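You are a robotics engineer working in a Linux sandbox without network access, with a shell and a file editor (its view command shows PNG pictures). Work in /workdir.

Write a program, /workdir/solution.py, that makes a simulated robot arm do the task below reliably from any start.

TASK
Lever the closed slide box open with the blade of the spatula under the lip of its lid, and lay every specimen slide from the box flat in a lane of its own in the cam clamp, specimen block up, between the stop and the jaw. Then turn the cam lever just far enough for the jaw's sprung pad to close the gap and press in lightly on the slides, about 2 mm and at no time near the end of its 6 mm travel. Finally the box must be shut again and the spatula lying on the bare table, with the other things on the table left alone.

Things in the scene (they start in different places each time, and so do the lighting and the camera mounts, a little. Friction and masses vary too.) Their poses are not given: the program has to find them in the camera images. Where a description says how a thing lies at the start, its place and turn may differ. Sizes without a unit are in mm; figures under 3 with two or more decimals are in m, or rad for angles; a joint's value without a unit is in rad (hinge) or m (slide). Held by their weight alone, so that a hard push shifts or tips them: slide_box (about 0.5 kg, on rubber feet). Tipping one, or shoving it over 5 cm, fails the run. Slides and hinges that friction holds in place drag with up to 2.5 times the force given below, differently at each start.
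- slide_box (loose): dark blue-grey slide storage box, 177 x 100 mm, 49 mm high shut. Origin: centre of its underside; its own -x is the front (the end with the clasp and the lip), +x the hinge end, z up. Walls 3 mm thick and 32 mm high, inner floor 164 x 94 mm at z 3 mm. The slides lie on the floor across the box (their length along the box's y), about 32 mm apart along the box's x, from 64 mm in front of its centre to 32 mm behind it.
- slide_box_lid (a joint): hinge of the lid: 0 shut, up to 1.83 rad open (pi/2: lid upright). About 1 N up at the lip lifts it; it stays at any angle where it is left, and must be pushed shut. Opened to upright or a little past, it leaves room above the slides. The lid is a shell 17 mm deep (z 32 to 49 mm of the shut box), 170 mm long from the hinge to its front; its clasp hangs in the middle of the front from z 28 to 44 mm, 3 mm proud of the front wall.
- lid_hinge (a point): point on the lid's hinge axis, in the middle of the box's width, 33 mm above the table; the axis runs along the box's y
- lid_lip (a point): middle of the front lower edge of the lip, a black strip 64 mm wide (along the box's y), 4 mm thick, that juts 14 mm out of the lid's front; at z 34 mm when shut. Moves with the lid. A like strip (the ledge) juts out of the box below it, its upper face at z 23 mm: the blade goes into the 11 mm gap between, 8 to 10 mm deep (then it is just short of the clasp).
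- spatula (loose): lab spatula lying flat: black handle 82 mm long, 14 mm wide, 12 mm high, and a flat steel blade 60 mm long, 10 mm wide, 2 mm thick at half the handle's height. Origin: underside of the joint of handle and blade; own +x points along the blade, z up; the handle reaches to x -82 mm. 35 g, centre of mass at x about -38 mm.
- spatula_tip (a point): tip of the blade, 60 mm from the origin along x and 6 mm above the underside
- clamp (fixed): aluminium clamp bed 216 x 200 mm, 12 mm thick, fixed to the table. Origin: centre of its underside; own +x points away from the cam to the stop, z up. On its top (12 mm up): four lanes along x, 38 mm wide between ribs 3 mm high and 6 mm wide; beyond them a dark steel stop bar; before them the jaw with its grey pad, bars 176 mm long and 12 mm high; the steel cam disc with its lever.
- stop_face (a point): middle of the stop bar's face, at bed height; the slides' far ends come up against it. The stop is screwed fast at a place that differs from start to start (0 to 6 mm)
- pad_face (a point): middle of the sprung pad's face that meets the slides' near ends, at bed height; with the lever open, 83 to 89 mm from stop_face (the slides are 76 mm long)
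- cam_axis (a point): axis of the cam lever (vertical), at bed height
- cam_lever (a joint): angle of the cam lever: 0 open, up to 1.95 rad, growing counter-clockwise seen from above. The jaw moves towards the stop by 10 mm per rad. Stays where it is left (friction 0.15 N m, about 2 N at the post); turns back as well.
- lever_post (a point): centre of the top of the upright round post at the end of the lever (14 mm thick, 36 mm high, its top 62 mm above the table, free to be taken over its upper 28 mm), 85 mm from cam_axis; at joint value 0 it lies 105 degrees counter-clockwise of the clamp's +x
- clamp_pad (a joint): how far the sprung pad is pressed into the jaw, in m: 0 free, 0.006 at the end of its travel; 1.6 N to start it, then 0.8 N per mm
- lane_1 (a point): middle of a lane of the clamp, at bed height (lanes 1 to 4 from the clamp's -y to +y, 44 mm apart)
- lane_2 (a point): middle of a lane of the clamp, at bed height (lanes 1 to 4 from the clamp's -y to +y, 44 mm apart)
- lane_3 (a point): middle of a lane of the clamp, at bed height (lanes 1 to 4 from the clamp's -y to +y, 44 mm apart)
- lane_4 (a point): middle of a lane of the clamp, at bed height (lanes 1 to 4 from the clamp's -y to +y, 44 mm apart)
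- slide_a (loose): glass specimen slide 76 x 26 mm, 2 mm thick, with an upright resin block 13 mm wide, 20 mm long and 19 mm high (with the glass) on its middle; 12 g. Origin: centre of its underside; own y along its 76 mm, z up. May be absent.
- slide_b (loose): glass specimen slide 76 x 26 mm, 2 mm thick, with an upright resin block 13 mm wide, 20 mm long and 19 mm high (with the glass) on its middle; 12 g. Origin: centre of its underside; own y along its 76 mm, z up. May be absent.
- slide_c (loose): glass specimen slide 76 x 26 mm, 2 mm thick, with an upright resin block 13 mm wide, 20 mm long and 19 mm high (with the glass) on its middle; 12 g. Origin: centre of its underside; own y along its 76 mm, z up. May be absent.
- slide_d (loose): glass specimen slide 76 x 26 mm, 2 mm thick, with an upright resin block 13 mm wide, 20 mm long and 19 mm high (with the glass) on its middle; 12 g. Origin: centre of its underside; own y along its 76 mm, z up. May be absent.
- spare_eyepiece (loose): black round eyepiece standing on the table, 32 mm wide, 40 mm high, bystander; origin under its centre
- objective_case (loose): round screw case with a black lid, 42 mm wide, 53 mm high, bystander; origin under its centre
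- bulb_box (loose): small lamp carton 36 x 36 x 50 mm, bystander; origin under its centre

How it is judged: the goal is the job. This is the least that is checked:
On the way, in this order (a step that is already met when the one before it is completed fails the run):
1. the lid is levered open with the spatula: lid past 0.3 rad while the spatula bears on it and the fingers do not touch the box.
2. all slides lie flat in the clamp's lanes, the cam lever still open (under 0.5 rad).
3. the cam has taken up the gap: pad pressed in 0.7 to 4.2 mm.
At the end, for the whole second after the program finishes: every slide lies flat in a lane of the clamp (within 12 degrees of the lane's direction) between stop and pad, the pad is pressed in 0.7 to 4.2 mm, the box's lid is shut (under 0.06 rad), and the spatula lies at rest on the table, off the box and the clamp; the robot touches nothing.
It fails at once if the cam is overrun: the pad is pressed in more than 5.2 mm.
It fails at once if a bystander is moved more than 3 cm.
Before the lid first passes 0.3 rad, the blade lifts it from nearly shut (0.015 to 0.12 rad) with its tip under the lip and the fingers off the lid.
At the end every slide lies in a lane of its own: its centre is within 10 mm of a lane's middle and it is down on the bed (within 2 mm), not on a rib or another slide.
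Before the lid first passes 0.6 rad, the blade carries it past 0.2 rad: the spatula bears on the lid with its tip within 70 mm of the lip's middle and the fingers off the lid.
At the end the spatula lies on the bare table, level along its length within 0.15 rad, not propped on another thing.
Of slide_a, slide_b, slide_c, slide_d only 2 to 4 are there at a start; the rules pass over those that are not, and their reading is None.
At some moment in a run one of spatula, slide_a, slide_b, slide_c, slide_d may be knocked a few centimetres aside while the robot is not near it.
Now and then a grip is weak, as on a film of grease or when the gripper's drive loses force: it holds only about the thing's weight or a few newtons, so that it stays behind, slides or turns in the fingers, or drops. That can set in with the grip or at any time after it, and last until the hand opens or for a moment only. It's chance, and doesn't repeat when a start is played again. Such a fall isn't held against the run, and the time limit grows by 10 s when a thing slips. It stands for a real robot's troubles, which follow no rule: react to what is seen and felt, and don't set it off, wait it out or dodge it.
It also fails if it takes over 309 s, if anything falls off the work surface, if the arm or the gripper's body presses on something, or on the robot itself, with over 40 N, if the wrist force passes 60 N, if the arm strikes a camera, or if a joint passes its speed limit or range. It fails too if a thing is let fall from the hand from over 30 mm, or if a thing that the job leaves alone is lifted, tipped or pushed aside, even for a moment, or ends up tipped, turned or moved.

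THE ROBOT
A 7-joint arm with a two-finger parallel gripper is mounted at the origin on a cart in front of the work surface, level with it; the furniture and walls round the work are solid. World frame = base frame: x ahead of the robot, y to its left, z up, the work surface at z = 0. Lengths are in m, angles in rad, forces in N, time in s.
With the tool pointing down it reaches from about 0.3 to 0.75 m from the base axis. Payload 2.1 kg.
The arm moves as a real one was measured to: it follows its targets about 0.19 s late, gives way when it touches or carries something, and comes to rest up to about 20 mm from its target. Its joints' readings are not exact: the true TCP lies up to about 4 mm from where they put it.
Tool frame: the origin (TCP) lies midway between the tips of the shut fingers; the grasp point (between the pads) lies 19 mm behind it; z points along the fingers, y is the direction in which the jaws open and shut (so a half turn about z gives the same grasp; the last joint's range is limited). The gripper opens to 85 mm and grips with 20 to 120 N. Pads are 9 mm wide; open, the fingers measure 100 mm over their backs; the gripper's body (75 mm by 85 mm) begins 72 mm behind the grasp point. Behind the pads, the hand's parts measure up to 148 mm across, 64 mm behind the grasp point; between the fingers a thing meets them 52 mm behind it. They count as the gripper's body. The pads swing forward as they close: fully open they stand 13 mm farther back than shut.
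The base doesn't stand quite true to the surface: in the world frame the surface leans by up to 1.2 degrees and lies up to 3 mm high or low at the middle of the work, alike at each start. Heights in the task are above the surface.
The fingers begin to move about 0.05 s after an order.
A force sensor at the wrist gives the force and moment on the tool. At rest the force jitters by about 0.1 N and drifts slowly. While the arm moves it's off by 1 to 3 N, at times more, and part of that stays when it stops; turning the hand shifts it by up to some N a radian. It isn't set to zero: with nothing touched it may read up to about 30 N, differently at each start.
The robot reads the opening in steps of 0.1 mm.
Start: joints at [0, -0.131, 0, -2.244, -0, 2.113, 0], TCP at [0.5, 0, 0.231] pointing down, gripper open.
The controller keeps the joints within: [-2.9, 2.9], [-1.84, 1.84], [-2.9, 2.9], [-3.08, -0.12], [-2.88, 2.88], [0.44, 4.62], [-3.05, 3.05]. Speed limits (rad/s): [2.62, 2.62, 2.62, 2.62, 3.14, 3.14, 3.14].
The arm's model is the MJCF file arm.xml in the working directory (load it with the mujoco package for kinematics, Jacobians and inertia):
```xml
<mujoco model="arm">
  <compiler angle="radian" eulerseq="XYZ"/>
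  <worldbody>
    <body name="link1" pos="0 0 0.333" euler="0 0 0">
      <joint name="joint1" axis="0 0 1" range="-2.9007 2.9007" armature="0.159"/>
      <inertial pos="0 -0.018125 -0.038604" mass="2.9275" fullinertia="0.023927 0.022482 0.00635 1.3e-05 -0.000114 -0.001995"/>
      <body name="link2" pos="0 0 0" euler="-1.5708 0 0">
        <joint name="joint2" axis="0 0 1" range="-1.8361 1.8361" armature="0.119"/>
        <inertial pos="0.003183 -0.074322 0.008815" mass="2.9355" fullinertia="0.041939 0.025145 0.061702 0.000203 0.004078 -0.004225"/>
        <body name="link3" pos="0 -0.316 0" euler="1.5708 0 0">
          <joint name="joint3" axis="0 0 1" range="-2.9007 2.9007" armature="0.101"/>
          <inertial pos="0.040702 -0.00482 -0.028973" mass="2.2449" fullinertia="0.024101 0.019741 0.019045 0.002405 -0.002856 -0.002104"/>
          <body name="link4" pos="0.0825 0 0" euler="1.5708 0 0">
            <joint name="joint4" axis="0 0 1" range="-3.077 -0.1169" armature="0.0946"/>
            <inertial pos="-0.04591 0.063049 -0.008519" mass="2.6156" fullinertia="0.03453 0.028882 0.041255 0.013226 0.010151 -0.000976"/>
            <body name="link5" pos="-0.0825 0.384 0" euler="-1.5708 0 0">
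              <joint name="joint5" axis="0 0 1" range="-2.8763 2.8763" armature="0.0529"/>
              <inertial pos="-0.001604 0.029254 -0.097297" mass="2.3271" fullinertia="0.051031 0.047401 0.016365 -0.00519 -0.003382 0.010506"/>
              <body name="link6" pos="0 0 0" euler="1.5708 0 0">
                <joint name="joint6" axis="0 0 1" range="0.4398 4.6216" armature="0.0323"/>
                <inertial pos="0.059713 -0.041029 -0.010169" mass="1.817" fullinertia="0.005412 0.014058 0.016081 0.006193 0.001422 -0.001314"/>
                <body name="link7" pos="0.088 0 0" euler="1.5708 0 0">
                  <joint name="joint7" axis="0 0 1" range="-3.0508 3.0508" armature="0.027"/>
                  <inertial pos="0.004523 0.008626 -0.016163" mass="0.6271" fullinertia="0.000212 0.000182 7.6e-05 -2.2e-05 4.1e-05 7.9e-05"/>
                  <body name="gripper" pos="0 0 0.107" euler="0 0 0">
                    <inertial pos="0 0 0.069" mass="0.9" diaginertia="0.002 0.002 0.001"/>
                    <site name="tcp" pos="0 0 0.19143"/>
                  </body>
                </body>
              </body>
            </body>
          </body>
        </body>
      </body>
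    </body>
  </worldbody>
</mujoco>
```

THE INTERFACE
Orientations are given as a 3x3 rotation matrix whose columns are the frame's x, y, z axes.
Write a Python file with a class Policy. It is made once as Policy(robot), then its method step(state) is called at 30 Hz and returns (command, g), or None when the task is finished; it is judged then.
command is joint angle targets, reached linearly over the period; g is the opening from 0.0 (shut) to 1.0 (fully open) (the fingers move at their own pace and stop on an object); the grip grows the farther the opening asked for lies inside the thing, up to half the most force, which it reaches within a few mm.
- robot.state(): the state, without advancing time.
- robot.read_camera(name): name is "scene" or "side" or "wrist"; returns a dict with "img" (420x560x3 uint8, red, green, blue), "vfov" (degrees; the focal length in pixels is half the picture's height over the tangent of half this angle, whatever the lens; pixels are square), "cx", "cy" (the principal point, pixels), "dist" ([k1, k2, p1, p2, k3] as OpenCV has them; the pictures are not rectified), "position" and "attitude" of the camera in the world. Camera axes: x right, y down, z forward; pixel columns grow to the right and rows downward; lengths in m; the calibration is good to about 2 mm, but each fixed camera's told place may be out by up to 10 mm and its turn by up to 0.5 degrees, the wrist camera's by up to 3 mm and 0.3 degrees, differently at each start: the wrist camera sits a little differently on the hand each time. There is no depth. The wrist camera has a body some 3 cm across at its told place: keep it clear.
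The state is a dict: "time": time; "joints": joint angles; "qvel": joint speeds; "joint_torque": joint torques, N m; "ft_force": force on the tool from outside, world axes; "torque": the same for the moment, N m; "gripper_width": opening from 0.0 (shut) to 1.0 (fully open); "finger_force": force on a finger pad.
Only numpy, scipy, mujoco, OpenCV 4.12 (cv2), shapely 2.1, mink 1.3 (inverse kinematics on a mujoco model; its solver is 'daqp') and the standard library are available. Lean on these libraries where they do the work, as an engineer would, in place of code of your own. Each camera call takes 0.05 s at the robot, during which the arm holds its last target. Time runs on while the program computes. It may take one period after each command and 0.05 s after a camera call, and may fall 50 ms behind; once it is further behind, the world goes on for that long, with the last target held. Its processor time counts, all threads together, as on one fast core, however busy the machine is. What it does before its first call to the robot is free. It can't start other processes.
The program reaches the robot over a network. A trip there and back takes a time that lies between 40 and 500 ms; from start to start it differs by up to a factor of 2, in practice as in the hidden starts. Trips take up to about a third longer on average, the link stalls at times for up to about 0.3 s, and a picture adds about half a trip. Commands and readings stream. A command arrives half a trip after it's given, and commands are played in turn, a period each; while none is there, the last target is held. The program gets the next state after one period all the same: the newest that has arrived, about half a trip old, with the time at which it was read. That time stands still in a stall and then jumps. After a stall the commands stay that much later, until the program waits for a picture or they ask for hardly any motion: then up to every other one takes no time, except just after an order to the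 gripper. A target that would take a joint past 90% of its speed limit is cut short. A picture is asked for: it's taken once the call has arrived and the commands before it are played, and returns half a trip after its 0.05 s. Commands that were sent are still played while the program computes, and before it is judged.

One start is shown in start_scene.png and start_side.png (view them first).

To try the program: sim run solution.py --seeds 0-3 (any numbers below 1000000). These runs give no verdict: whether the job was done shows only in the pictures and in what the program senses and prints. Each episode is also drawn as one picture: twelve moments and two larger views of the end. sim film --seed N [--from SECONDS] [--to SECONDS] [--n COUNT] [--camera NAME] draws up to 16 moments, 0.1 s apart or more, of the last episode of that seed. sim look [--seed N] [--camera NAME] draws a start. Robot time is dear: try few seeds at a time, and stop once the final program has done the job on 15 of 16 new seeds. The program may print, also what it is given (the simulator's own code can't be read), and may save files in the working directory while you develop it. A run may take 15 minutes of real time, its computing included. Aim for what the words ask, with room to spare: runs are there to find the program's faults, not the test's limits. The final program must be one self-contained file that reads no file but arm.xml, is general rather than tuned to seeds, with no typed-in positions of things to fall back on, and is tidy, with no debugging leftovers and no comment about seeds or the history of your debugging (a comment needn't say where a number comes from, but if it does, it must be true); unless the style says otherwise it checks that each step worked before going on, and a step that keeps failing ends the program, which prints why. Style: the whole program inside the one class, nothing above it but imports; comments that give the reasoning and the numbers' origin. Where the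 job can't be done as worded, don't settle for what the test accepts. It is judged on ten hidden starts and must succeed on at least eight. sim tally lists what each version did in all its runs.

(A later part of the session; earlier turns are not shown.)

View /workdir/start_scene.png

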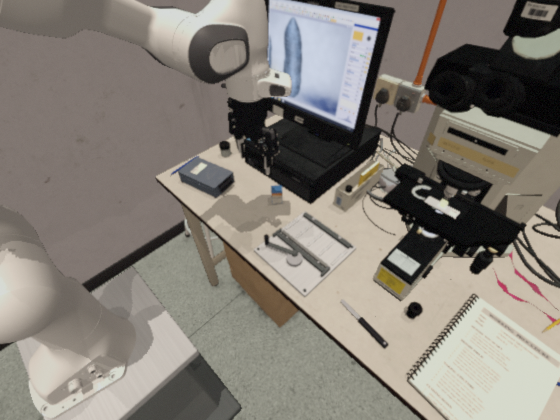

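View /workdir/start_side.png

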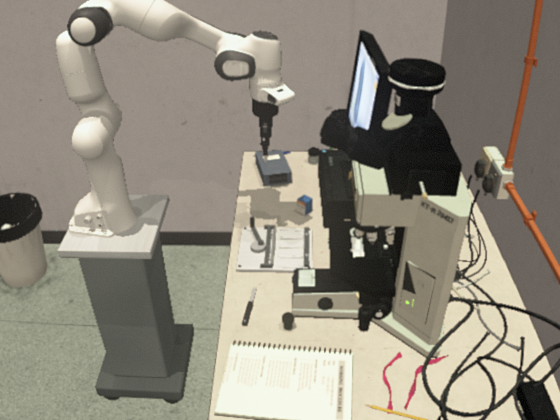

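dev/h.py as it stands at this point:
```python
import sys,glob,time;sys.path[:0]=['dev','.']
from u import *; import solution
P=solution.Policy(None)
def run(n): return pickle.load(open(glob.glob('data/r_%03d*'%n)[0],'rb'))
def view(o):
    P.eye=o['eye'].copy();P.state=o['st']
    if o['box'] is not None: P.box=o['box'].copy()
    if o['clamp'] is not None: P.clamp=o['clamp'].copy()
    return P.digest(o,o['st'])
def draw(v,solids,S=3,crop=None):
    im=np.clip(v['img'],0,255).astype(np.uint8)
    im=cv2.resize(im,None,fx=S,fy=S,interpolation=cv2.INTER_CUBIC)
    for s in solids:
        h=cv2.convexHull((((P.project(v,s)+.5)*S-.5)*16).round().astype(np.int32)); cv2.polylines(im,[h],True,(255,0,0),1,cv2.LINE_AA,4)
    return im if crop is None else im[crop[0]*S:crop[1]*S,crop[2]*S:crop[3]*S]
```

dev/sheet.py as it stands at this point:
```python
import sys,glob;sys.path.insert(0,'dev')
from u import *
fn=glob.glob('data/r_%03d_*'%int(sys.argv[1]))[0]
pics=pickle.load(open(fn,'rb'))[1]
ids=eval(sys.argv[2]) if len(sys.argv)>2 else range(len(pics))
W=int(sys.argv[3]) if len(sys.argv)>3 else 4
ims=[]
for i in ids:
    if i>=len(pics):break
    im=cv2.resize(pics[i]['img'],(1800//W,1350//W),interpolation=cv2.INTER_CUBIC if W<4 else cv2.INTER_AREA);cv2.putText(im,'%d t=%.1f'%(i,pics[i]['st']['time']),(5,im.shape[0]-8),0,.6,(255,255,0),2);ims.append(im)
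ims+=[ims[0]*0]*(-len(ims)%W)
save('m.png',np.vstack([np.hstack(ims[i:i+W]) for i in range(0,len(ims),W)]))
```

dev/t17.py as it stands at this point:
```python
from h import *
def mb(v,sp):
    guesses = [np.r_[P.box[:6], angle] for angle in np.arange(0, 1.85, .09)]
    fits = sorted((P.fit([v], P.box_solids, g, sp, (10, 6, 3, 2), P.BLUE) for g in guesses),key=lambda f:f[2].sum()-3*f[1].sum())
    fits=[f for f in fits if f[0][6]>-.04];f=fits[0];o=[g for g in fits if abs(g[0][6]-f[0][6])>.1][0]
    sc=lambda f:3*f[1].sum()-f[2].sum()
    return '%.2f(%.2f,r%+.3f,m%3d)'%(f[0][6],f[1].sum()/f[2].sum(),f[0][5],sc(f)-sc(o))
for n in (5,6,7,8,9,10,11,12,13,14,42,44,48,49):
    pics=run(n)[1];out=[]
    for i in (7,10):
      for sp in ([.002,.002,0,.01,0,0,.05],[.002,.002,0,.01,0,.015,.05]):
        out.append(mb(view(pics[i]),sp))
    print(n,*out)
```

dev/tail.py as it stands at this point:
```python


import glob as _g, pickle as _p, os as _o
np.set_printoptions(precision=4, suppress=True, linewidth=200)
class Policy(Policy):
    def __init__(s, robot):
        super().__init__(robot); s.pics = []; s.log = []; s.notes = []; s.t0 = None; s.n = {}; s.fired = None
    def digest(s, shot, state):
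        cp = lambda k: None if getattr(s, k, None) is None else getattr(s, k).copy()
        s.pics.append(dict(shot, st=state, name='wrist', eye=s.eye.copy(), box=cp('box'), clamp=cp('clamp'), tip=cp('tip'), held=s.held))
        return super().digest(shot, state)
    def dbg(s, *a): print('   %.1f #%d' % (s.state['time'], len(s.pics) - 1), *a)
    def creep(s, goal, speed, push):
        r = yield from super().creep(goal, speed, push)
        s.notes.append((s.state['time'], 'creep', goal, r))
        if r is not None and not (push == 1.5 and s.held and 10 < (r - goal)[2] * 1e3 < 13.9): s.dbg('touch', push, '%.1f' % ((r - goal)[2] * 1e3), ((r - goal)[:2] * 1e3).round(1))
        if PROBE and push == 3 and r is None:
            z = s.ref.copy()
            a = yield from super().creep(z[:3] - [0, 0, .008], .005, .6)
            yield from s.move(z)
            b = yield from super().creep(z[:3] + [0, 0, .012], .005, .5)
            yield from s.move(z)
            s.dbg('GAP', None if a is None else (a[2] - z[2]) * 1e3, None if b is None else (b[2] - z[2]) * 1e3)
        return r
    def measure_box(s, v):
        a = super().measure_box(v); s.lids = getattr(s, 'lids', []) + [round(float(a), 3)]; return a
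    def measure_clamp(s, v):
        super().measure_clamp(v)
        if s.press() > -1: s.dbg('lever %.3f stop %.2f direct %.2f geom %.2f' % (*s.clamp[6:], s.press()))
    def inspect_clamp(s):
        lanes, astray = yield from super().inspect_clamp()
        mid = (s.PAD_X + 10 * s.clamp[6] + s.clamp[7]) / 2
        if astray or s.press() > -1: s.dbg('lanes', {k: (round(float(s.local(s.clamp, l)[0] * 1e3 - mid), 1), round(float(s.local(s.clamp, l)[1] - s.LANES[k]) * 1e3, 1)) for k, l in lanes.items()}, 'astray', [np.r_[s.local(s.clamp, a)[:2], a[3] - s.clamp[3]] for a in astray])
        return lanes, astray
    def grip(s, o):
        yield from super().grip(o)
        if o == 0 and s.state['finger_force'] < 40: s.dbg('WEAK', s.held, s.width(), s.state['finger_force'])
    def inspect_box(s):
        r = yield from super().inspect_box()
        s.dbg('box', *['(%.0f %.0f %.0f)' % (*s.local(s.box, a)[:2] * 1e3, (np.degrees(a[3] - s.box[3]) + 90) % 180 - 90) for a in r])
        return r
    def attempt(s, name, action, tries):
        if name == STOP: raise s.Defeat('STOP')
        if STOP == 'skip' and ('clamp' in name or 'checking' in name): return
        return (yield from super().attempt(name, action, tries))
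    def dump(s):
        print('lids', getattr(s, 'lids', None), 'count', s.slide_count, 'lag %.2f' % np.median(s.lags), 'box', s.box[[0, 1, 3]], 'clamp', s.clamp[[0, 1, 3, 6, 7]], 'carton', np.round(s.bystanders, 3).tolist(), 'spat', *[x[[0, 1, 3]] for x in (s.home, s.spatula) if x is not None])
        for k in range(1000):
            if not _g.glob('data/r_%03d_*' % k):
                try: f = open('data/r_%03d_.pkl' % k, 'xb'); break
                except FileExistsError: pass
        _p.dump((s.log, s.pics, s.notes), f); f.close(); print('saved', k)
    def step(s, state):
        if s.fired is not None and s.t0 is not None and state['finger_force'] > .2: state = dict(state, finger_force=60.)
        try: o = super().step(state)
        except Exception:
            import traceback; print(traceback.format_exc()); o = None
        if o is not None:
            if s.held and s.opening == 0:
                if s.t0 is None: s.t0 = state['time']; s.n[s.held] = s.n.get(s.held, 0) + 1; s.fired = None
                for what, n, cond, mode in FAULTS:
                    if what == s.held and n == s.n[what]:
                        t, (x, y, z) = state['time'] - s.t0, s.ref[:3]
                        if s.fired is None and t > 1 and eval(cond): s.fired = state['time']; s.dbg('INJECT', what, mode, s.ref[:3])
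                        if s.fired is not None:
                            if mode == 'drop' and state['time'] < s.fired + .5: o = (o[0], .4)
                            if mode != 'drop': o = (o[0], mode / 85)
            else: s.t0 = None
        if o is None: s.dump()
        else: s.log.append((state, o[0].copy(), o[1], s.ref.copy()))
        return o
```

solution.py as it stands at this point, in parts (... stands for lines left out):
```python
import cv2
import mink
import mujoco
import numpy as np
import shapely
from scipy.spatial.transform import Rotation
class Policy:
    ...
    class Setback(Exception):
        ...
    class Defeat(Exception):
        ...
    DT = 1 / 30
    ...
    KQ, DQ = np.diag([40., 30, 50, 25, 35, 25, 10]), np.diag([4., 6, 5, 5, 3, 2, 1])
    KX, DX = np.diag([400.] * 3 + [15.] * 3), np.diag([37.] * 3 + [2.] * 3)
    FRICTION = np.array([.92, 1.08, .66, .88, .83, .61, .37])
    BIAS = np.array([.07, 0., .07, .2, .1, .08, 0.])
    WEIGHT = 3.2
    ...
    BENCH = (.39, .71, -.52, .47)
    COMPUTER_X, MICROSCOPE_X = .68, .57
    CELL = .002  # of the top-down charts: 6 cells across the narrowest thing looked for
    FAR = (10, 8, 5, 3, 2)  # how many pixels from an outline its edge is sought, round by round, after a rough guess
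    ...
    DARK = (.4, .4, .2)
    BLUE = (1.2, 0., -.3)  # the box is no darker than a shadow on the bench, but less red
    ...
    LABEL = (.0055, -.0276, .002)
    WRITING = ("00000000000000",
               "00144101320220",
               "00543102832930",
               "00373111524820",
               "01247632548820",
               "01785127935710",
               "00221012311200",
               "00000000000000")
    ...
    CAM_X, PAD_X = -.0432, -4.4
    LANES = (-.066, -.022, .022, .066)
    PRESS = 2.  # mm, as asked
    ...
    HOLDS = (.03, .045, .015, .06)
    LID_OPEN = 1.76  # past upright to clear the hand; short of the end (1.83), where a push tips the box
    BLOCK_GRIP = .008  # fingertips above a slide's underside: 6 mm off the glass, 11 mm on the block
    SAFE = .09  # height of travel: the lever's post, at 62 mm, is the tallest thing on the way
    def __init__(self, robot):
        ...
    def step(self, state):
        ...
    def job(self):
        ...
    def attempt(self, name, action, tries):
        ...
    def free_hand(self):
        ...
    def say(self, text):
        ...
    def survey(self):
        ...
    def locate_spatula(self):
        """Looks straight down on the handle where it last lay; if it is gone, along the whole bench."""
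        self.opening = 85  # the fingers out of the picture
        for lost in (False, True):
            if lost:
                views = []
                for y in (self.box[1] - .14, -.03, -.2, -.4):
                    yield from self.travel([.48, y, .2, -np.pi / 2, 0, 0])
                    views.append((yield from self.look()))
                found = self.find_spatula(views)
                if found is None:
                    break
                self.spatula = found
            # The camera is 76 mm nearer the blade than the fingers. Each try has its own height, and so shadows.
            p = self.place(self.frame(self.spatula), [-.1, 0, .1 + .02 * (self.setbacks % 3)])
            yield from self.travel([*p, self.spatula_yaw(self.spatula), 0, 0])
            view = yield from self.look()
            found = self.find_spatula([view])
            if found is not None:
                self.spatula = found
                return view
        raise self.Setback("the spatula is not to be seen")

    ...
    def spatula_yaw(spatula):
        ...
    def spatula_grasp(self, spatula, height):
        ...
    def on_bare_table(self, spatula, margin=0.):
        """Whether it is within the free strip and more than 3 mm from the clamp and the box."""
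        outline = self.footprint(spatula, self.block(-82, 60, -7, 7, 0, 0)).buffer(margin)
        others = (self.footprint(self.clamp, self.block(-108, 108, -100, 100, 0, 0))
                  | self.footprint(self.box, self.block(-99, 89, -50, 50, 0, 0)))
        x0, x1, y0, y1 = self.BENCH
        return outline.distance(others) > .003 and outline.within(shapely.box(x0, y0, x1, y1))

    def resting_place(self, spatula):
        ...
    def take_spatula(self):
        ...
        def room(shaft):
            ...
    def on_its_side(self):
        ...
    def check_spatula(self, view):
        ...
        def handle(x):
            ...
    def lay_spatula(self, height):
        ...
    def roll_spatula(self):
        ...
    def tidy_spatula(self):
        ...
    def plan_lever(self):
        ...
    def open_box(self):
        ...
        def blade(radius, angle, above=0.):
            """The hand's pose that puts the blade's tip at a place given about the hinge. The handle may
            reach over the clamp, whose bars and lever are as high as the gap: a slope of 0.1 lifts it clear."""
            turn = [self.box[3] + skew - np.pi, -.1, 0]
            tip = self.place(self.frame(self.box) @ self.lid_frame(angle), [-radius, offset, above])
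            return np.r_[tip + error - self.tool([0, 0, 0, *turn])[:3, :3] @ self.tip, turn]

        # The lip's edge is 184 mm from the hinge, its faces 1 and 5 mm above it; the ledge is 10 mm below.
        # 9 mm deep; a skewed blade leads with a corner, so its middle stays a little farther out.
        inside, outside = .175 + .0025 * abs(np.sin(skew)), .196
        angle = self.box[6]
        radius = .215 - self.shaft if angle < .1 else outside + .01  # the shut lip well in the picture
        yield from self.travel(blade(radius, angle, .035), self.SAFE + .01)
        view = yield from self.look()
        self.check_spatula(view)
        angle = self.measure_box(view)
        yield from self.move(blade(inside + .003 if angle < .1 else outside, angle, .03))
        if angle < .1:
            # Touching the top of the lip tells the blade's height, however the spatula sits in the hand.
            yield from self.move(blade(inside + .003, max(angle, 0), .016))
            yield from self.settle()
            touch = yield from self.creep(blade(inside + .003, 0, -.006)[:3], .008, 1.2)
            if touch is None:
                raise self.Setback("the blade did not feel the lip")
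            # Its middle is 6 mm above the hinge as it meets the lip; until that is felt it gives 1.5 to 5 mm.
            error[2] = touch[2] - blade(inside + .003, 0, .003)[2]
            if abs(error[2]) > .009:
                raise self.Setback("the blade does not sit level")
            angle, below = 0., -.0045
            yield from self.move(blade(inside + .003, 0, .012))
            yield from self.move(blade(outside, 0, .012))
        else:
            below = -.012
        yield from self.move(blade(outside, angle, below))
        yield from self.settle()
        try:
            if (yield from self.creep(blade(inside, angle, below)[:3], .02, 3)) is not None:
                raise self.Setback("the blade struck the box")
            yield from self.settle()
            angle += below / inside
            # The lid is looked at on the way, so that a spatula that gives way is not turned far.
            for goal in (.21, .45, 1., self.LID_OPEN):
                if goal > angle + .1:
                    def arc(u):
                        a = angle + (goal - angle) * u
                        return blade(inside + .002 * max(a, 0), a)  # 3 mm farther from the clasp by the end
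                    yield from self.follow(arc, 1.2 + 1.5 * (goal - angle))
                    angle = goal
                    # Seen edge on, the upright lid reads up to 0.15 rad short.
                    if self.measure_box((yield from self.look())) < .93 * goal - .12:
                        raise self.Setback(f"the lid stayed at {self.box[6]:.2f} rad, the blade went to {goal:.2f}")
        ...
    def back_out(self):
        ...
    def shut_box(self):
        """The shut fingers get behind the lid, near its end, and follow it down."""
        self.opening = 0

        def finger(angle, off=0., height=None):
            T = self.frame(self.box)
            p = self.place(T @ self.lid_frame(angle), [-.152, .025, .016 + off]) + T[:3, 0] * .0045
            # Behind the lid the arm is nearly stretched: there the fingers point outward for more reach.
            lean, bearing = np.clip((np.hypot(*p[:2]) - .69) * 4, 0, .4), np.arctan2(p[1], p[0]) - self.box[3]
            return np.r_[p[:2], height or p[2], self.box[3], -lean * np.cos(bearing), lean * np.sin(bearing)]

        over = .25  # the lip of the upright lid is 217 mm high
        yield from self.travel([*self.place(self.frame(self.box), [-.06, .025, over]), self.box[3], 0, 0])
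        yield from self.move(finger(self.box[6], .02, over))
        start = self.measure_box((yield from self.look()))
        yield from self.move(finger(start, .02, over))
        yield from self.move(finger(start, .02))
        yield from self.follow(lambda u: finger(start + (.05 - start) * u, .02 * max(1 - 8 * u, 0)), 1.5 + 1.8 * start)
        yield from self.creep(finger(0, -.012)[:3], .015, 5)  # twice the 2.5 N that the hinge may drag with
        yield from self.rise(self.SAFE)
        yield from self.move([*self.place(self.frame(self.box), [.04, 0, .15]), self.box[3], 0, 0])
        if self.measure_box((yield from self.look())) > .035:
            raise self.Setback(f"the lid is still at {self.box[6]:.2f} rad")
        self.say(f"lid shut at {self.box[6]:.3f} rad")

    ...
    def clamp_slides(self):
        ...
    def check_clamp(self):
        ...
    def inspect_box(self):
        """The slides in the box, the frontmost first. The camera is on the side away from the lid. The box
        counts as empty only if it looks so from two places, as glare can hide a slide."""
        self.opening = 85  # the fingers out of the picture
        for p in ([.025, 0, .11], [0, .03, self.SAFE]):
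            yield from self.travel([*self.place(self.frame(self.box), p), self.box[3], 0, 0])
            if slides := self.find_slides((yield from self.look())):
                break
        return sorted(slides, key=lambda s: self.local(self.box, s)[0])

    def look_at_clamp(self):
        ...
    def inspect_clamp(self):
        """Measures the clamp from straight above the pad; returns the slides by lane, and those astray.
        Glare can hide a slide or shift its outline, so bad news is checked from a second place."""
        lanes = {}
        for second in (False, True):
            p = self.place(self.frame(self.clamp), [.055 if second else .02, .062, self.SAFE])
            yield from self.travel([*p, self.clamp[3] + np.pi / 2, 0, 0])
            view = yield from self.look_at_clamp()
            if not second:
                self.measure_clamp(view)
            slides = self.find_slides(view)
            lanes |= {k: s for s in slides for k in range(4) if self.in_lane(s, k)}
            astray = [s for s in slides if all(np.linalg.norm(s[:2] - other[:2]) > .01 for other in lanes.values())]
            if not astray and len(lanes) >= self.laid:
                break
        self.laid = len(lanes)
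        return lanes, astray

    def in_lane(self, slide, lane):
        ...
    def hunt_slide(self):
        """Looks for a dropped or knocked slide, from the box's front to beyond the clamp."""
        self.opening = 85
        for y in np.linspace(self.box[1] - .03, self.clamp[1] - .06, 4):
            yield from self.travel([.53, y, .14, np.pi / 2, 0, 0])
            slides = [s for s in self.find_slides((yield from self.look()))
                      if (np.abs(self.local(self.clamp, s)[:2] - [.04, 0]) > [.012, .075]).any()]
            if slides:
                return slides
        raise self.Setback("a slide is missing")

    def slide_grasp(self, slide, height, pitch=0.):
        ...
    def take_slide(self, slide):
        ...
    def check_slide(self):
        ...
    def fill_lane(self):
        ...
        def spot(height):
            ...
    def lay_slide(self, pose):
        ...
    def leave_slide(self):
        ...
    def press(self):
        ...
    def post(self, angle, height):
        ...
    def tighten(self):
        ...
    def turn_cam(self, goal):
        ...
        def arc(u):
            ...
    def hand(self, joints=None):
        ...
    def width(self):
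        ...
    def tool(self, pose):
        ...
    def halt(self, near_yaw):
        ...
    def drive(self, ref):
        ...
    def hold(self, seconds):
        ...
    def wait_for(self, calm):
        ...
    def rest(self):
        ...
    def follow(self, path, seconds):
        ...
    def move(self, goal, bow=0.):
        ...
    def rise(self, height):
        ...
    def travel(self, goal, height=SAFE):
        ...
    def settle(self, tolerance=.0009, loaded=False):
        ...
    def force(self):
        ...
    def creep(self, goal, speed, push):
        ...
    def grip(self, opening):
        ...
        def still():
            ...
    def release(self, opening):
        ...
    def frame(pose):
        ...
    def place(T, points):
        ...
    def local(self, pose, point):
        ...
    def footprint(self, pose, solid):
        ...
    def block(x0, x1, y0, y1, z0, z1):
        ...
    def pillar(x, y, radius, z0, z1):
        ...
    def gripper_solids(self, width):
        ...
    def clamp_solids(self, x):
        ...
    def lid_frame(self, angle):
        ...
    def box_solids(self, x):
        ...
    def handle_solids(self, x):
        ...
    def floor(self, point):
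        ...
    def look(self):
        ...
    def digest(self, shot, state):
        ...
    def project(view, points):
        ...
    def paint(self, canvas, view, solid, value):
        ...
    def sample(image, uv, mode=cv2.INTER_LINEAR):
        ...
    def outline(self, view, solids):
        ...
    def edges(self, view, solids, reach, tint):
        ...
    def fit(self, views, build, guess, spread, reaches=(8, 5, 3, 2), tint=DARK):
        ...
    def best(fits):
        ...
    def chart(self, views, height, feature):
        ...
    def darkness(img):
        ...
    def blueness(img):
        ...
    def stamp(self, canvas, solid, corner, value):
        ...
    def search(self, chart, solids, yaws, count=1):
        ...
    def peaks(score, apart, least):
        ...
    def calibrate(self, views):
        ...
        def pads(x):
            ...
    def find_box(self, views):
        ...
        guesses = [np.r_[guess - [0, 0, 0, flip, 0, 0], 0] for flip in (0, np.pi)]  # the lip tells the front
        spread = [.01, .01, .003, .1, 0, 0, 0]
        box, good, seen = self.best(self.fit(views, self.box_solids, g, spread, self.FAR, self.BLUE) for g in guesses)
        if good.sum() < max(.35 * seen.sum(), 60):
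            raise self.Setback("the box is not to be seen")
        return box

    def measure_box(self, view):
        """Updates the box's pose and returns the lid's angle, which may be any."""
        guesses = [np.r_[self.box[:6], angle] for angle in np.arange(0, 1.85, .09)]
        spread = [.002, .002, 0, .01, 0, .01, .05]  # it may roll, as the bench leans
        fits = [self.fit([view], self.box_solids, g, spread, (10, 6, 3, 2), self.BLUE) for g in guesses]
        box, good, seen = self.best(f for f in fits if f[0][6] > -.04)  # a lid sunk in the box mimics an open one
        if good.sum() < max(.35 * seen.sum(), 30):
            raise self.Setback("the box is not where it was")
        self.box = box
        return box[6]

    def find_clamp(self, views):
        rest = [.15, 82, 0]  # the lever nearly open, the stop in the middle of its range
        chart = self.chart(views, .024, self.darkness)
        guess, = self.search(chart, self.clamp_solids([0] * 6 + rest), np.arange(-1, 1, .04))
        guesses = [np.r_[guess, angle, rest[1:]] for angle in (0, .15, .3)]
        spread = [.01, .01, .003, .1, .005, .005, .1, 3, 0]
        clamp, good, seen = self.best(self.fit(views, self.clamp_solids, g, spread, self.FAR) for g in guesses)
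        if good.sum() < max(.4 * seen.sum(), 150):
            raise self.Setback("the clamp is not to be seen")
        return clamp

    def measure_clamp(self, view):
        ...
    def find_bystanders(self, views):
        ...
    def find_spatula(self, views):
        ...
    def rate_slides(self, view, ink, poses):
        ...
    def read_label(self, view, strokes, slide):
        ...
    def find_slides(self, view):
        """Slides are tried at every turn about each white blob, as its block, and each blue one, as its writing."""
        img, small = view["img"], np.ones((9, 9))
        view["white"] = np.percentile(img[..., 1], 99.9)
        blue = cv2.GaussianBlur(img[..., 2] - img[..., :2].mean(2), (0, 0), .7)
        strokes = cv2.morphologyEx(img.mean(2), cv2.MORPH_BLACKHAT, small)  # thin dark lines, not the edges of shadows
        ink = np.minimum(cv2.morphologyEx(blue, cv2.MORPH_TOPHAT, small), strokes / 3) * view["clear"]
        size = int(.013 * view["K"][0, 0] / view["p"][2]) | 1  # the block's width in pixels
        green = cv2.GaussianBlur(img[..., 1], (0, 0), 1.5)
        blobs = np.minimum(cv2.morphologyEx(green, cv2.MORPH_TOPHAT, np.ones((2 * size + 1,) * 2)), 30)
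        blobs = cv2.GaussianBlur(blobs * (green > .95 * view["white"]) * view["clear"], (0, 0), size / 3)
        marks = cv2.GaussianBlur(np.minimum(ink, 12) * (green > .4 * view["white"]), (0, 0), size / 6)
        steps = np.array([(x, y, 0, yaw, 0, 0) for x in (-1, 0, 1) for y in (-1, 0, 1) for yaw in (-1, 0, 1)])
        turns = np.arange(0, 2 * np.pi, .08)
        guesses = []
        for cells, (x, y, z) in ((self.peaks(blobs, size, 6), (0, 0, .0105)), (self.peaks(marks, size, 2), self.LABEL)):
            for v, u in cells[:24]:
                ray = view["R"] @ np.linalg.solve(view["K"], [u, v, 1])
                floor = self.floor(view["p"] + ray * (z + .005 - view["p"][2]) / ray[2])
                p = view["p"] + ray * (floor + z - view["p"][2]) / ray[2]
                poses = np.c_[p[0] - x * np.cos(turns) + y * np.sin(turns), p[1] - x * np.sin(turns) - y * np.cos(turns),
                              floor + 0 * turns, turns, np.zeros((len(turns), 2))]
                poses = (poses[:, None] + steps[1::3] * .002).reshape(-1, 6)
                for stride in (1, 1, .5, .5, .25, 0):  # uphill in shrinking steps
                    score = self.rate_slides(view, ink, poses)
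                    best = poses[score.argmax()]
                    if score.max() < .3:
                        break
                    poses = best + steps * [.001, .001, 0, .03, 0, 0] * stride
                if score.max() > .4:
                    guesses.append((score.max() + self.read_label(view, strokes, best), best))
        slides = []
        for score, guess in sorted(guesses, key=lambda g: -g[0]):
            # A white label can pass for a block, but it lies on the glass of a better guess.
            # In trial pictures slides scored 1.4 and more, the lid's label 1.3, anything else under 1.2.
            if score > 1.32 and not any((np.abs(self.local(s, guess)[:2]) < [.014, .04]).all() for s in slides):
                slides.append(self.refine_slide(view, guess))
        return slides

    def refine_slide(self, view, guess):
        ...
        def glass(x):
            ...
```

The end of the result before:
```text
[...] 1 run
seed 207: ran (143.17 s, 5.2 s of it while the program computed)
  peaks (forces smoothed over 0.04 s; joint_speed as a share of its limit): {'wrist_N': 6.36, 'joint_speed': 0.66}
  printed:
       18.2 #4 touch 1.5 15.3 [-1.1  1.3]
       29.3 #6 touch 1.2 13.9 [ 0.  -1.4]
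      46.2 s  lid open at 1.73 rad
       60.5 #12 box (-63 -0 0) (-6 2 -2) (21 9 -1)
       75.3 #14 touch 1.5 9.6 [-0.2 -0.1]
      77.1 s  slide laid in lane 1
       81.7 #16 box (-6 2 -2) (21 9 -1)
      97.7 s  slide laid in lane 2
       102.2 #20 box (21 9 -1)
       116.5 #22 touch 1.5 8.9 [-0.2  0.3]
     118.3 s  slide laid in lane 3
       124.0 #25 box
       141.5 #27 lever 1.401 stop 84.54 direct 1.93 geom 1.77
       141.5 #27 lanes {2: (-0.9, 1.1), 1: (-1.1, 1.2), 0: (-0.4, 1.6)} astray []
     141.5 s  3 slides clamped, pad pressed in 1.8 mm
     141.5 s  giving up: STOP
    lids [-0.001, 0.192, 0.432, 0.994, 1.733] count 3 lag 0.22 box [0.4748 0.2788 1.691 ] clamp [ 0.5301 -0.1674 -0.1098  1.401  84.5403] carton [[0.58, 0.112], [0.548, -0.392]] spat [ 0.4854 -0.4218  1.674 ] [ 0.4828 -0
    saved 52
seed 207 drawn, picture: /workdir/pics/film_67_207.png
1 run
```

```bash
cd /workdir && cat > dev/t16.py <<'E'
from h import *
ims=[]
for n,i in eval(sys.argv[1]):
    o=run(n)[1][i];v=view(o)
    guesses = [np.r_[P.box[:6], angle] for angle in np.arange(0, 1.85, .09)]
    fits = sorted((P.fit([v], P.box_solids, g, [.002, .002, 0, .01, 0, .01, .05], (10, 6, 3, 2), P.BLUE) for g in guesses),key=lambda f:f[2].sum()-3*f[1].sum())
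    print(n,i,P.box.round(3),[(round(float(f[0][6]),2),f[1].astype(int).tolist(),f[2].tolist()) for f in fits[:7]])
    f=max(fits,key=lambda f:(f[0][6]>1.4,3*f[1].sum()-f[2].sum()));print('  open',f[0].round(3),f[1:])
    ims.append(cv2.resize(draw(v,P.box_solids(f[0]),2),(840,630),interpolation=cv2.INTER_AREA))
ims+=[ims[0]*0]*(-len(ims)%2)
save('m.png',np.vstack([np.hstack(ims[i:i+2]) for i in range(0,len(ims),2)]))
E
python dev/t16.py '(51,10),(51,12),(51,13),(51,14)'
cat > dev/t20.py <<'E'
from h import *
import inspect,textwrap
src=textwrap.dedent(inspect.getsource(solution.Policy.find_slides)).replace('score > 1.32','score > 1').replace('self.refine_slide(view, guess))','guess); out.append((round(float(score),2),round(float(self.rate_slides(view,ink,guess[None])[0]),2),*(self.local(self.clamp,guess)[:2]*1e3).round().tolist()))').replace('    slides = []','    slides = [];out=[]').replace('return slides','return out')
ns=dict(solution.__dict__);exec(src,ns)
for n,ids in eval(sys.argv[1]):
    pics=run(n)[1]
    for i in ids:
        o=pics[i];v=view(o)
        if o.get('held'): P.paint(v["clear"], v, P.place(v["hand"], P.block(-16, 16, -42, 42, -12, 12)), 0)
        print(n,i,sorted(ns['find_slides'](P,v),key=lambda a:a[3]))
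E
python dev/t20.py '[(52,(15,17,19,21,23,26,27))]'; cp m.png m2.png; python dev/sheet.py 52 '[26,27]' 2
```

View /workdir/m2.png

View /workdir/m.png

```text
51 10 [ 0.509  0.264 -0.001  1.271  0.    -0.015  0.981] [(-0.13, [60, 0, 83, 0], [93, 0, 101, 2]), (-0.12, [57, 0, 82, 0], [92, 0, 100, 2]), (1.6, [60, 0, 83, 0], [122, 12, 88, 5]), (1.69, [42, 0, 92, 0], [122, 0, 93, 4]), (-0.08, [45, 0, 78, 0], [92, 0, 96, 2]), (1.77, [32, 0, 92, 0], [131, 0, 92, 3]), (0.32, [62, 0, 16, 0], [129, 4, 34, 0])]
  open [ 0.512  0.272 -0.001  1.268  0.     0.     1.6  ] (array([60.,  0., 83.,  0.]), array([122,  12,  88,   5]))
51 12 [ 0.512  0.272 -0.001  1.268  0.     0.     1.6  ] [(-0.03, [102, 0, 67, 0], [118, 0, 73, 0]), (1.61, [56, 0, 89, 0], [97, 0, 94, 0]), (1.72, [78, 0, 57, 0], [106, 0, 92, 0]), (-0.0, [82, 0, 43, 0], [126, 0, 47, 0]), (0.0, [84, 0, 45, 0], [126, 0, 76, 0]), (-0.01, [83, 0, 43, 0], [122, 0, 75, 0]), (-0.01, [83, 0, 42, 0], [122, 0, 75, 0])]
  open [ 0.512  0.271 -0.001  1.268  0.    -0.005  1.613] (array([56.,  0., 89.,  0.]), array([97,  0, 94,  0]))
51 13 [ 0.506  0.263 -0.001  1.27   0.     0.002 -0.027] [(1.8, [5, 0, 134, 35], [7, 0, 145, 36]), (-0.12, [78, 4, 90, 36], [152, 7, 97, 36]), (1.63, [3, 0, 134, 35], [7, 0, 145, 36]), (1.72, [3, 0, 134, 35], [7, 0, 145, 36]), (1.54, [2, 0, 134, 35], [7, 0, 145, 36]), (1.44, [0, 0, 134, 35], [7, 0, 145, 36]), (1.35, [0, 0, 134, 35], [8, 0, 145, 36])]
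  open [ 0.509  0.265 -0.001  1.27   0.    -0.005  1.804] (array([  5.,   0., 134.,  35.]), array([  7,   0, 145,  36]))
51 14 [ 0.509  0.265 -0.001  1.27   0.    -0.005  1.804] [(-0.0, [89, 0, 53, 0], [106, 0, 67, 0]), (-0.02, [88, 0, 51, 0], [106, 0, 67, 0]), (0.01, [86, 0, 53, 0], [106, 0, 67, 0]), (0.04, [80, 0, 55, 0], [108, 0, 67, 0]), (0.02, [83, 0, 51, 0], [107, 0, 67, 0]), (1.76, [71, 0, 41, 0], [104, 0, 78, 0]), (0.54, [55, 0, 32, 0], [107, 0, 34, 0])]
  open [ 0.508  0.264 -0.001  1.267  0.    -0.005  1.756] (array([71.,  0., 41.,  0.]), array([104,   0,  78,   0]))
52 15 [(1.78, 0.87, 40.0, -65.0)]
52 17 [(1.77, 0.84, 40.0, -64.0)]
52 19 [(1.75, 0.85, 40.0, -64.0), (1.78, 0.85, 40.0, -22.0)]
52 21 [(1.79, 0.87, 40.0, -64.0), (1.77, 0.85, 40.0, -22.0)]
52 23 [(1.75, 0.83, 40.0, -64.0), (1.81, 0.86, 40.0, -22.0), (1.82, 0.88, 41.0, 22.0)]
52 26 [(1.8, 0.86, 40.0, -64.0), (1.01, 0.61, 54.0, -43.0), (1.77, 0.86, 39.0, -21.0), (1.81, 0.88, 40.0, 22.0)]
52 27 [(1.79, 0.89, 47.0, -64.0), (1.78, 0.87, 46.0, -21.0), (1.85, 0.9, 46.0, 22.0)]
```

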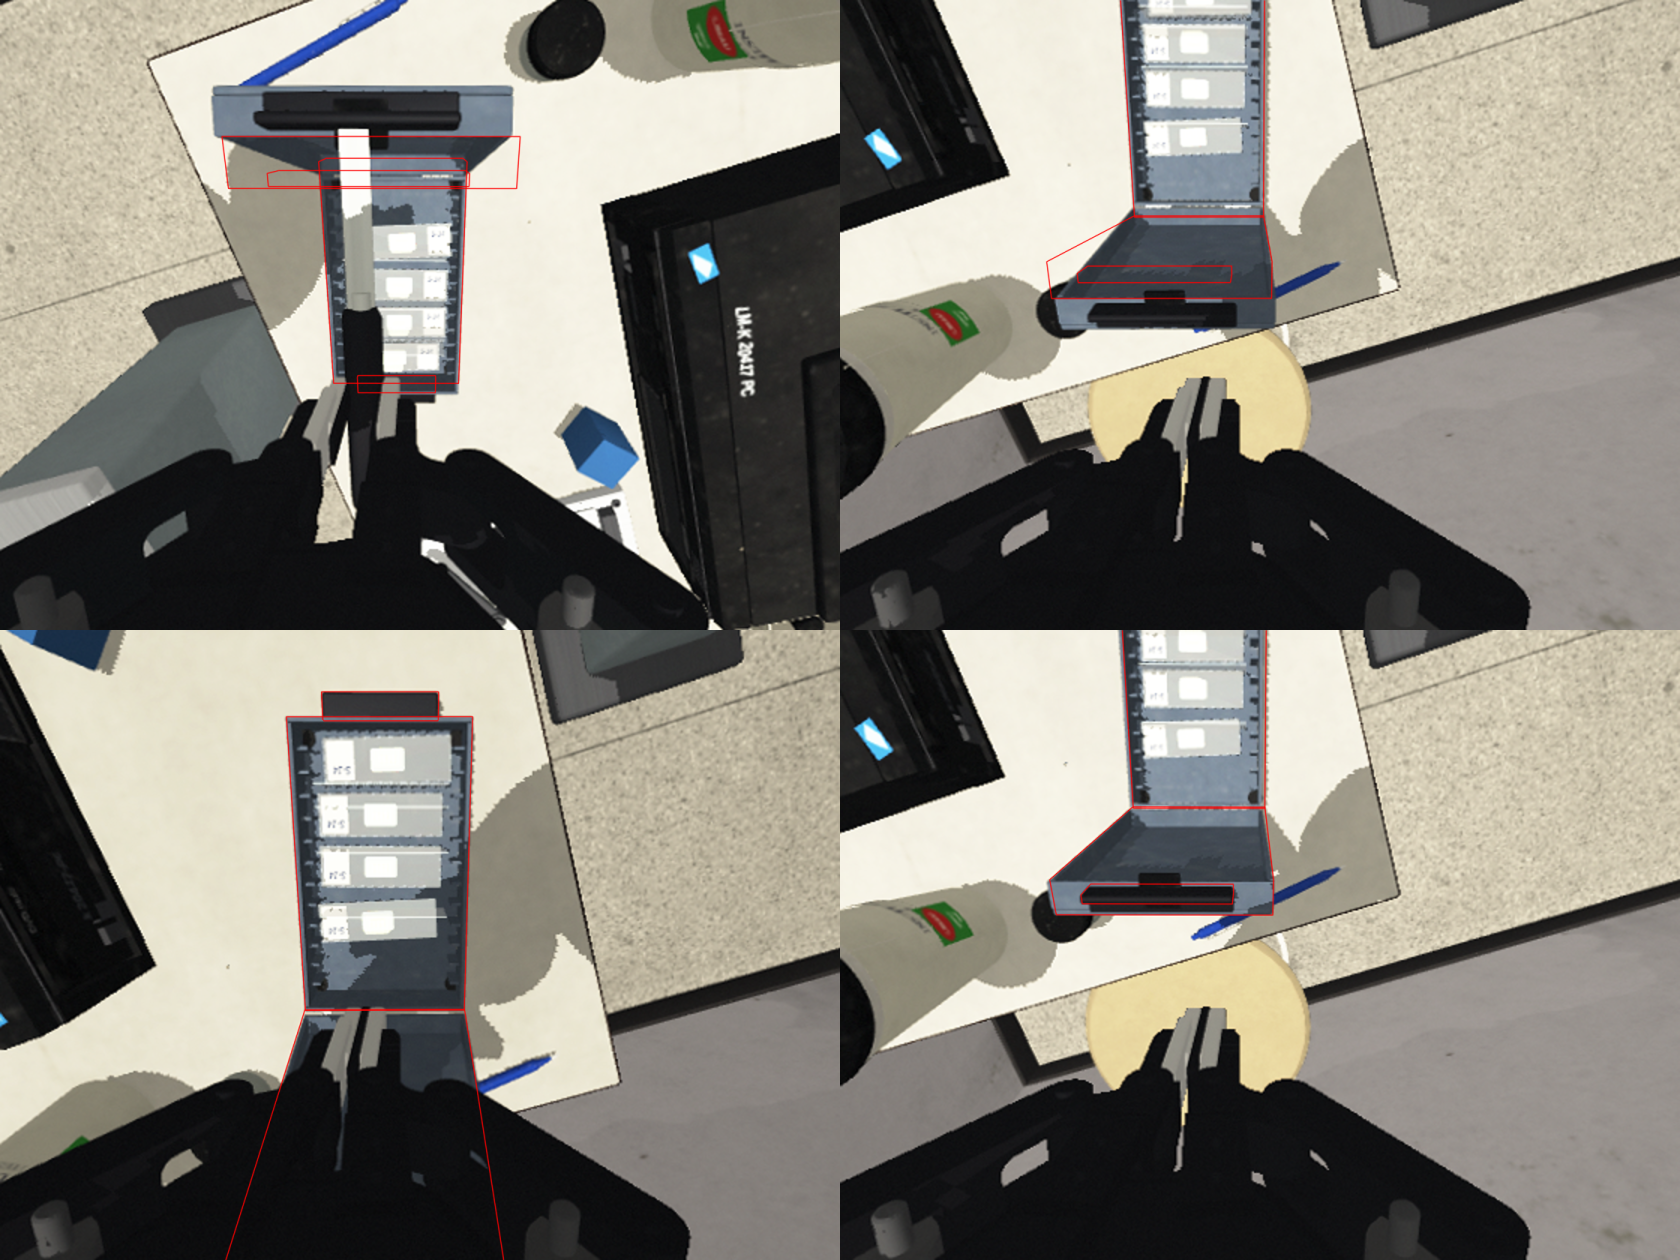

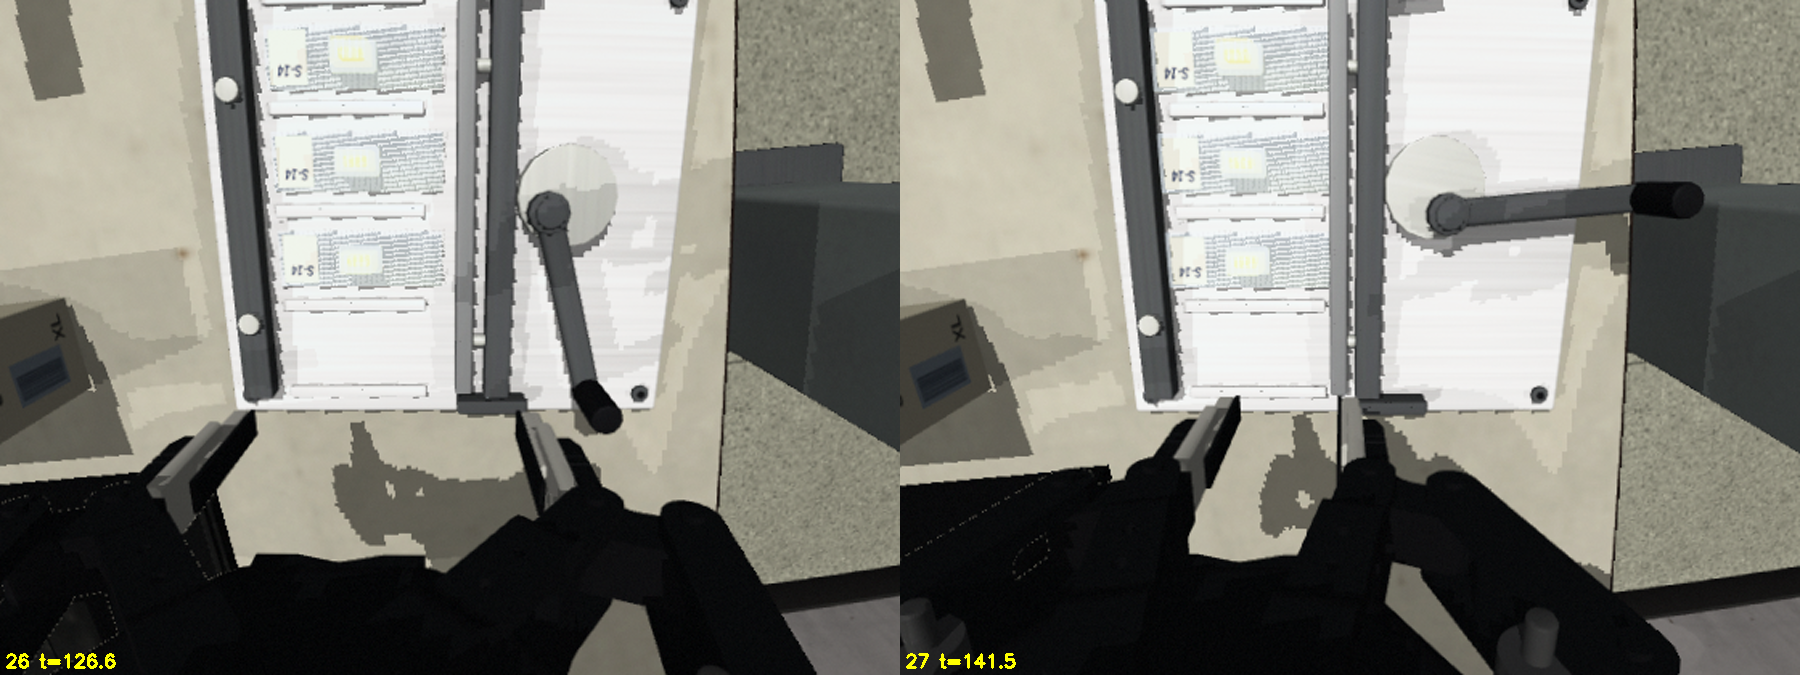

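```bash
cd /workdir && python - <<'E'
s=open('solution.py').read()
def rep(a,b):
    global s
    assert s.count(a)==1,a
    s=s.replace(a,b)
a=s.index("    def measure_box");b=s.index("    def find_clamp")
s=s[:a]+'''    def measure_box(self, view, lowest=0., highest=1.85):
        """The box's pose and its lid's angle, sought in steps of some 14 pixels at the nearest the lid comes."""
        guesses = [np.r_[self.box[:6], angle] for angle in np.arange(lowest, highest, .04)]
        spread = [.002, .002, 0, .01, 0, .01, .05]  # it may roll, as the bench leans
        fits = [self.fit([view], self.box_solids, g, spread, (10, 6, 3, 2), self.BLUE) for g in guesses]
        box, good, seen = self.best(f for f in fits if f[0][6] > -.04)  # a lid sunk in the box mimics an open one
        if good.sum() < max(.35 * seen.sum(), 30):
            raise self.Setback("the box is not where it was")
        return box

'''+s[b:]
rep("""        angle = self.measure_box(view)
""","""        self.box = self.measure_box(view)
        angle = self.box[6]
""")
rep("""                    # Seen edge on, the upright lid reads up to 0.15 rad short.
                    if self.measure_box((yield from self.look())) < .93 * goal - .12:
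""","""                    # The lid does not fall back. Seen edge on, it has read up to 0.15 rad short.
                    self.box[6] = self.measure_box((yield from self.look()), max(self.box[6] - .1, 0))[6]
                    if self.box[6] < .93 * goal - .12:
""")
rep('''"""The shut fingers get behind the lid, near its end, and follow it down."""''','''"""The shut fingers start behind where the lid's travel ends, so its angle does not matter, and
        sweep it down. That it is shut must be both felt and seen."""''')
rep("""        over = .25  # the lip of the upright lid is 217 mm high
""","""        start, over = 1.83, .25  # the lip of the upright lid is 217 mm high
""")
rep("""        yield from self.move(finger(self.box[6], .02, over))
        start = self.measure_box((yield from self.look()))
        yield from self.move(finger(start, .02, over))
        yield from self.move(finger(start, .02))
        yield from self.follow(lambda u: finger(start + (.05 - start) * u, .02 * max(1 - 8 * u, 0)), 1.5 + 1.8 * start)
        yield from self.creep(finger(0, -.012)[:3], .015, 5)  # twice the 2.5 N that the hinge may drag with
        yield from self.rise(self.SAFE)
        yield from self.move([*self.place(self.frame(self.box), [.04, 0, .15]), self.box[3], 0, 0])
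        if self.measure_box((yield from self.look())) > .035:
""","""        yield from self.move(finger(start, .012, over))
        yield from self.move(finger(start, .012))
        yield from self.follow(lambda u: finger(start + (.05 - start) * u, .012 * max(1 - 8 * u, 0)), 5)
        # Twice the 2.5 N that the hinge may drag with.
        if (yield from self.creep(finger(0, -.012)[:3], .015, 5)) is None:
            raise self.Setback("the fingers did not feel the lid under them")
        yield from self.rise(self.SAFE)
        yield from self.move([*self.place(self.frame(self.box), [.04, 0, .15]), self.box[3], 0, 0])
        self.box = self.measure_box((yield from self.look()), highest=.5)
        if self.box[6] > .035:
""")
rep("""            if slides := self.find_slides((yield from self.look())):
                break
""","""            view = yield from self.look()
            # Levering may have shifted the box a little.
            self.box = self.fit([view], self.box_solids, self.box, [.002, .002, 0, .01, 0, 0, 0], tint=self.BLUE)[0]
            if slides := self.find_slides(view):
                break
""")
open('solution.py','w').write(s)
t=open('dev/tail.py').read()
t=t.replace("def measure_box(s, v):\n        a = super().measure_box(v); s.lids = getattr(s, 'lids', []) + [round(float(a), 3)]; return a","def measure_box(s, v, *x, **k):\n        a = super().measure_box(v, *x, **k); s.lids = getattr(s, 'lids', []) + [round(float(a[6]), 3)]; return a")
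open('dev/tail.py','w').write(t)
E
cat > dev/t17.py <<'E'
from h import *
for n in (5,6,7,8,9,10,11,12,13,14,42,44,45,48,49,51,52):
    pics=run(n)[1];out=[];t=time.process_time()
    for i in (6,7,8,9,10):
        v=view(pics[i]);out.append(P.measure_box(v,max(P.box[6]-.1,0))[6])
    t=(time.process_time()-t)/5
    v=view(pics[12]);b0=pics[7]['box'];P.box=np.r_[b0[:6],out[-1]]
    b,g,s=P.fit([v],P.box_solids,P.box,[.002,.002,0,.01,0,0,0],tint=P.BLUE)
    last=[o for o in pics if o['box'] is not None and o['box'][6]>1][-1];v=view(last);P.box=b
    try: e=P.measure_box(v,highest=.5)[6]
    except Exception: e=9
    print(n,np.round(out,2),'%.2fs'%t,'inspect shift',((b-b0)[[0,1,3]]*1e3).round(1),'%.2f'%(g.sum()/s.sum()),'last %.3f'%e)
E
python dev/t17.py
cat > dev/t21.py <<'E'
from h import *
r0=P.refine_slide;G=[]
def rf(v,g): p=r0(v,g);G.append((g,p));return p
P.refine_slide=rf;rows=[]
for n in (6,8,10,12,13,44,48,49,52):
    for i,o in enumerate(run(n)[1]):
        if o['clamp'] is None or i<13 or o.get('held')=='spatula':continue
        v=view(o);l=P.local(P.clamp,v['hand'][:3,3])
        if abs(l[1]-.062)>.005 or abs(l[2]-.09)>.01:continue
        if o.get('held'): P.paint(v["clear"], v, P.place(v["hand"], P.block(-16, 16, -42, 42, -12, 12)), 0)
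        P.measure_clamp(v);G.clear();P.find_slides(v)
        for pair in G:
            r=[n,i]
            for s in pair:
                x,y,_=P.local(P.clamp,s)*1e3;k=np.argmin(np.abs(y-1e3*np.array(P.LANES)));dy=y-1e3*P.LANES[k]
                pad=P.PAD_X+10*P.clamp[6]-max(P.press(),0)
                r+=[k,dy,32*np.cos(s[3]-P.clamp[3]),max(pad-(x-38),x+38-P.clamp[7])]
            rows.append(r)
R=np.array(rows);np.set_printoptions(precision=1,suppress=True,linewidth=200)
print(len(R))
for c,name in((3,'guess'),(7,'refined')):
    m=np.abs(R[:,c])+np.abs(R[:,c+1]);print(name,np.percentile(m,[50,90,98,100]),'x',np.percentile(R[:,c+2],[90,100]))
m=np.maximum(np.abs(R[:,3])+np.abs(R[:,4]),np.abs(R[:,7])+np.abs(R[:,8]));print(R[np.argsort(-m)[:10]]);print(R[R[:,0]==52])
E
python dev/t21.py
```

```text
5 [-0.    0.19  0.43  0.99  1.74] 0.86s inspect shift [1.5 0.2 0.6] 0.95 last 0.011
6 [-0.    0.17  0.42  0.99  1.74] 0.90s inspect shift [ 0.6 -0.1 -0.9] 0.95 last 0.011
7 [-0.    0.18  0.44  0.98  1.74] 0.85s inspect shift [ 0.8 -0.1 -2.4] 0.97 last 0.007
8 [-0.02  0.16  0.41  0.99  1.74] 0.83s inspect shift [1.6 0.9 3.9] 0.96 last -0.005
9 [-0.    0.17  0.41  0.98  1.73] 0.87s inspect shift [ 2.2 -0.   1.2] 0.94 last 0.012
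10 [-0.01  0.17  0.41  0.98  1.73] 0.94s inspect shift [1.7 0.3 1.7] 0.92 last 9.000
11 [-0.    0.18  0.43  0.98  1.74] 0.90s inspect shift [ 2.2 -0.8 -0.6] 0.95 last 0.009
12 [-0.01  0.17  0.41  0.98  1.73] 0.94s inspect shift [ 1.  -0.  -0.3] 0.95 last 0.005
13 [0.   0.19 0.44 0.99 1.74] 0.95s inspect shift [ 1.2 -0.5 -0.6] 0.94 last 0.016
14 [-0.01  0.18  0.42  0.98  1.74] 1.03s inspect shift [-0.   0.3  1.5] 0.93 last 0.005
42 [-0.    0.18  0.42  1.    1.73] 1.08s inspect shift [0.2 0.6 0.5] 0.92 last 0.014
44 [-0.01  0.19  0.41  0.99  1.75] 0.96s inspect shift [2.1 0.1 1.1] 0.95 last -0.003
195
guess [1.2 2.3 3.  4.1] x [0.2 1. ]
refined [0.9 2.1 3.  5.5] x [-0.2  0.3]
[[44.  34.   2.   1.3  0.3  0.6  2.  -5.4 -0.1 -0.1]
 [52.  19.   0.   2.   2.1 -6.1  0.   2.   2.1 -6.1]
 [13.  29.   2.   2.2 -0.2 -2.4  2.   2.7  0.6 -3.7]
 [ 8.  21.   0.   2.   1.2 -3.8  0.   2.   0.  -4.1]
 [52.  23.   0.   1.9  1.1 -6.4  0.   1.9  1.1 -6.4]
 [52.  17.   0.   1.9  1.1 -6.3  0.   1.9  1.1 -6.3]
 [ 8.  15.   0.   1.9  1.1 -4.3  0.   1.6 -0.3 -4.1]
 [52.  21.   0.   2.   0.9 -6.4  0.   2.   0.9 -6.4]
 [13.  30.   2.   2.3  0.2 -0.3  2.   2.6  0.4 -0.2]
 [13.  25.   2.   2.3 -0.2 -2.5  2.   2.5  0.4 -3.9]]
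[[52.  15.   0.   1.8  0.4 -5.9  0.   1.8  0.4 -5.9]
 [52.  17.   0.   1.9  1.1 -6.3  0.   1.9  1.1 -6.3]
 [52.  19.   1.   0.6  0.7 -6.4  1.   1.4  0.5 -5.1]
 [52.  19.   0.   2.   2.1 -6.1  0.   2.   2.1 -6.1]
 [52.  21.   0.   2.   0.9 -6.4  0.   2.   0.9 -6.4]
 [52.  21.   1.   0.2  1.4 -6.2  1.   1.6  0.7 -5. ]
 [52.  23.   2.   0.5  0.4 -6.1  2.   0.5  0.4 -6.1]
 [52.  23.   1.   0.6  0.9 -6.   1.   0.6  0.9 -6. ]
 [52.  23.   0.   1.9  1.1 -6.4  0.   1.9  1.1 -6.4]
 [52.  26.   2.   0.3  0.4 -6.   2.   0.9  0.2 -3.4]
 [52.  26.   1.   0.6  0.9 -5.6  1.   1.4  0.6 -4.9]
 [52.  26.   0.   2.1  0.6 -6.1  0.   2.1  0.6 -6.1]
 [52.  27.   2.   0.1 -0.5 -0.1  2.   1.1  0.  -0.3]
 [52.  27.   1.   0.7  1.4  0.1  1.   1.2  0.9 -0.2]
 [52.  27.   0.   1.6  1.2  0.1  0.   1.6  1.2  0.1]]
Traceback (most recent call last):
  File "/workdir/dev/t17.py", line 7, in <module>
    v=view(pics[12]);b0=pics[7]['box'];P.box=np.r_[b0[:6],out[-1]]
           ~~~~^^^^
IndexError: list index out of range
```

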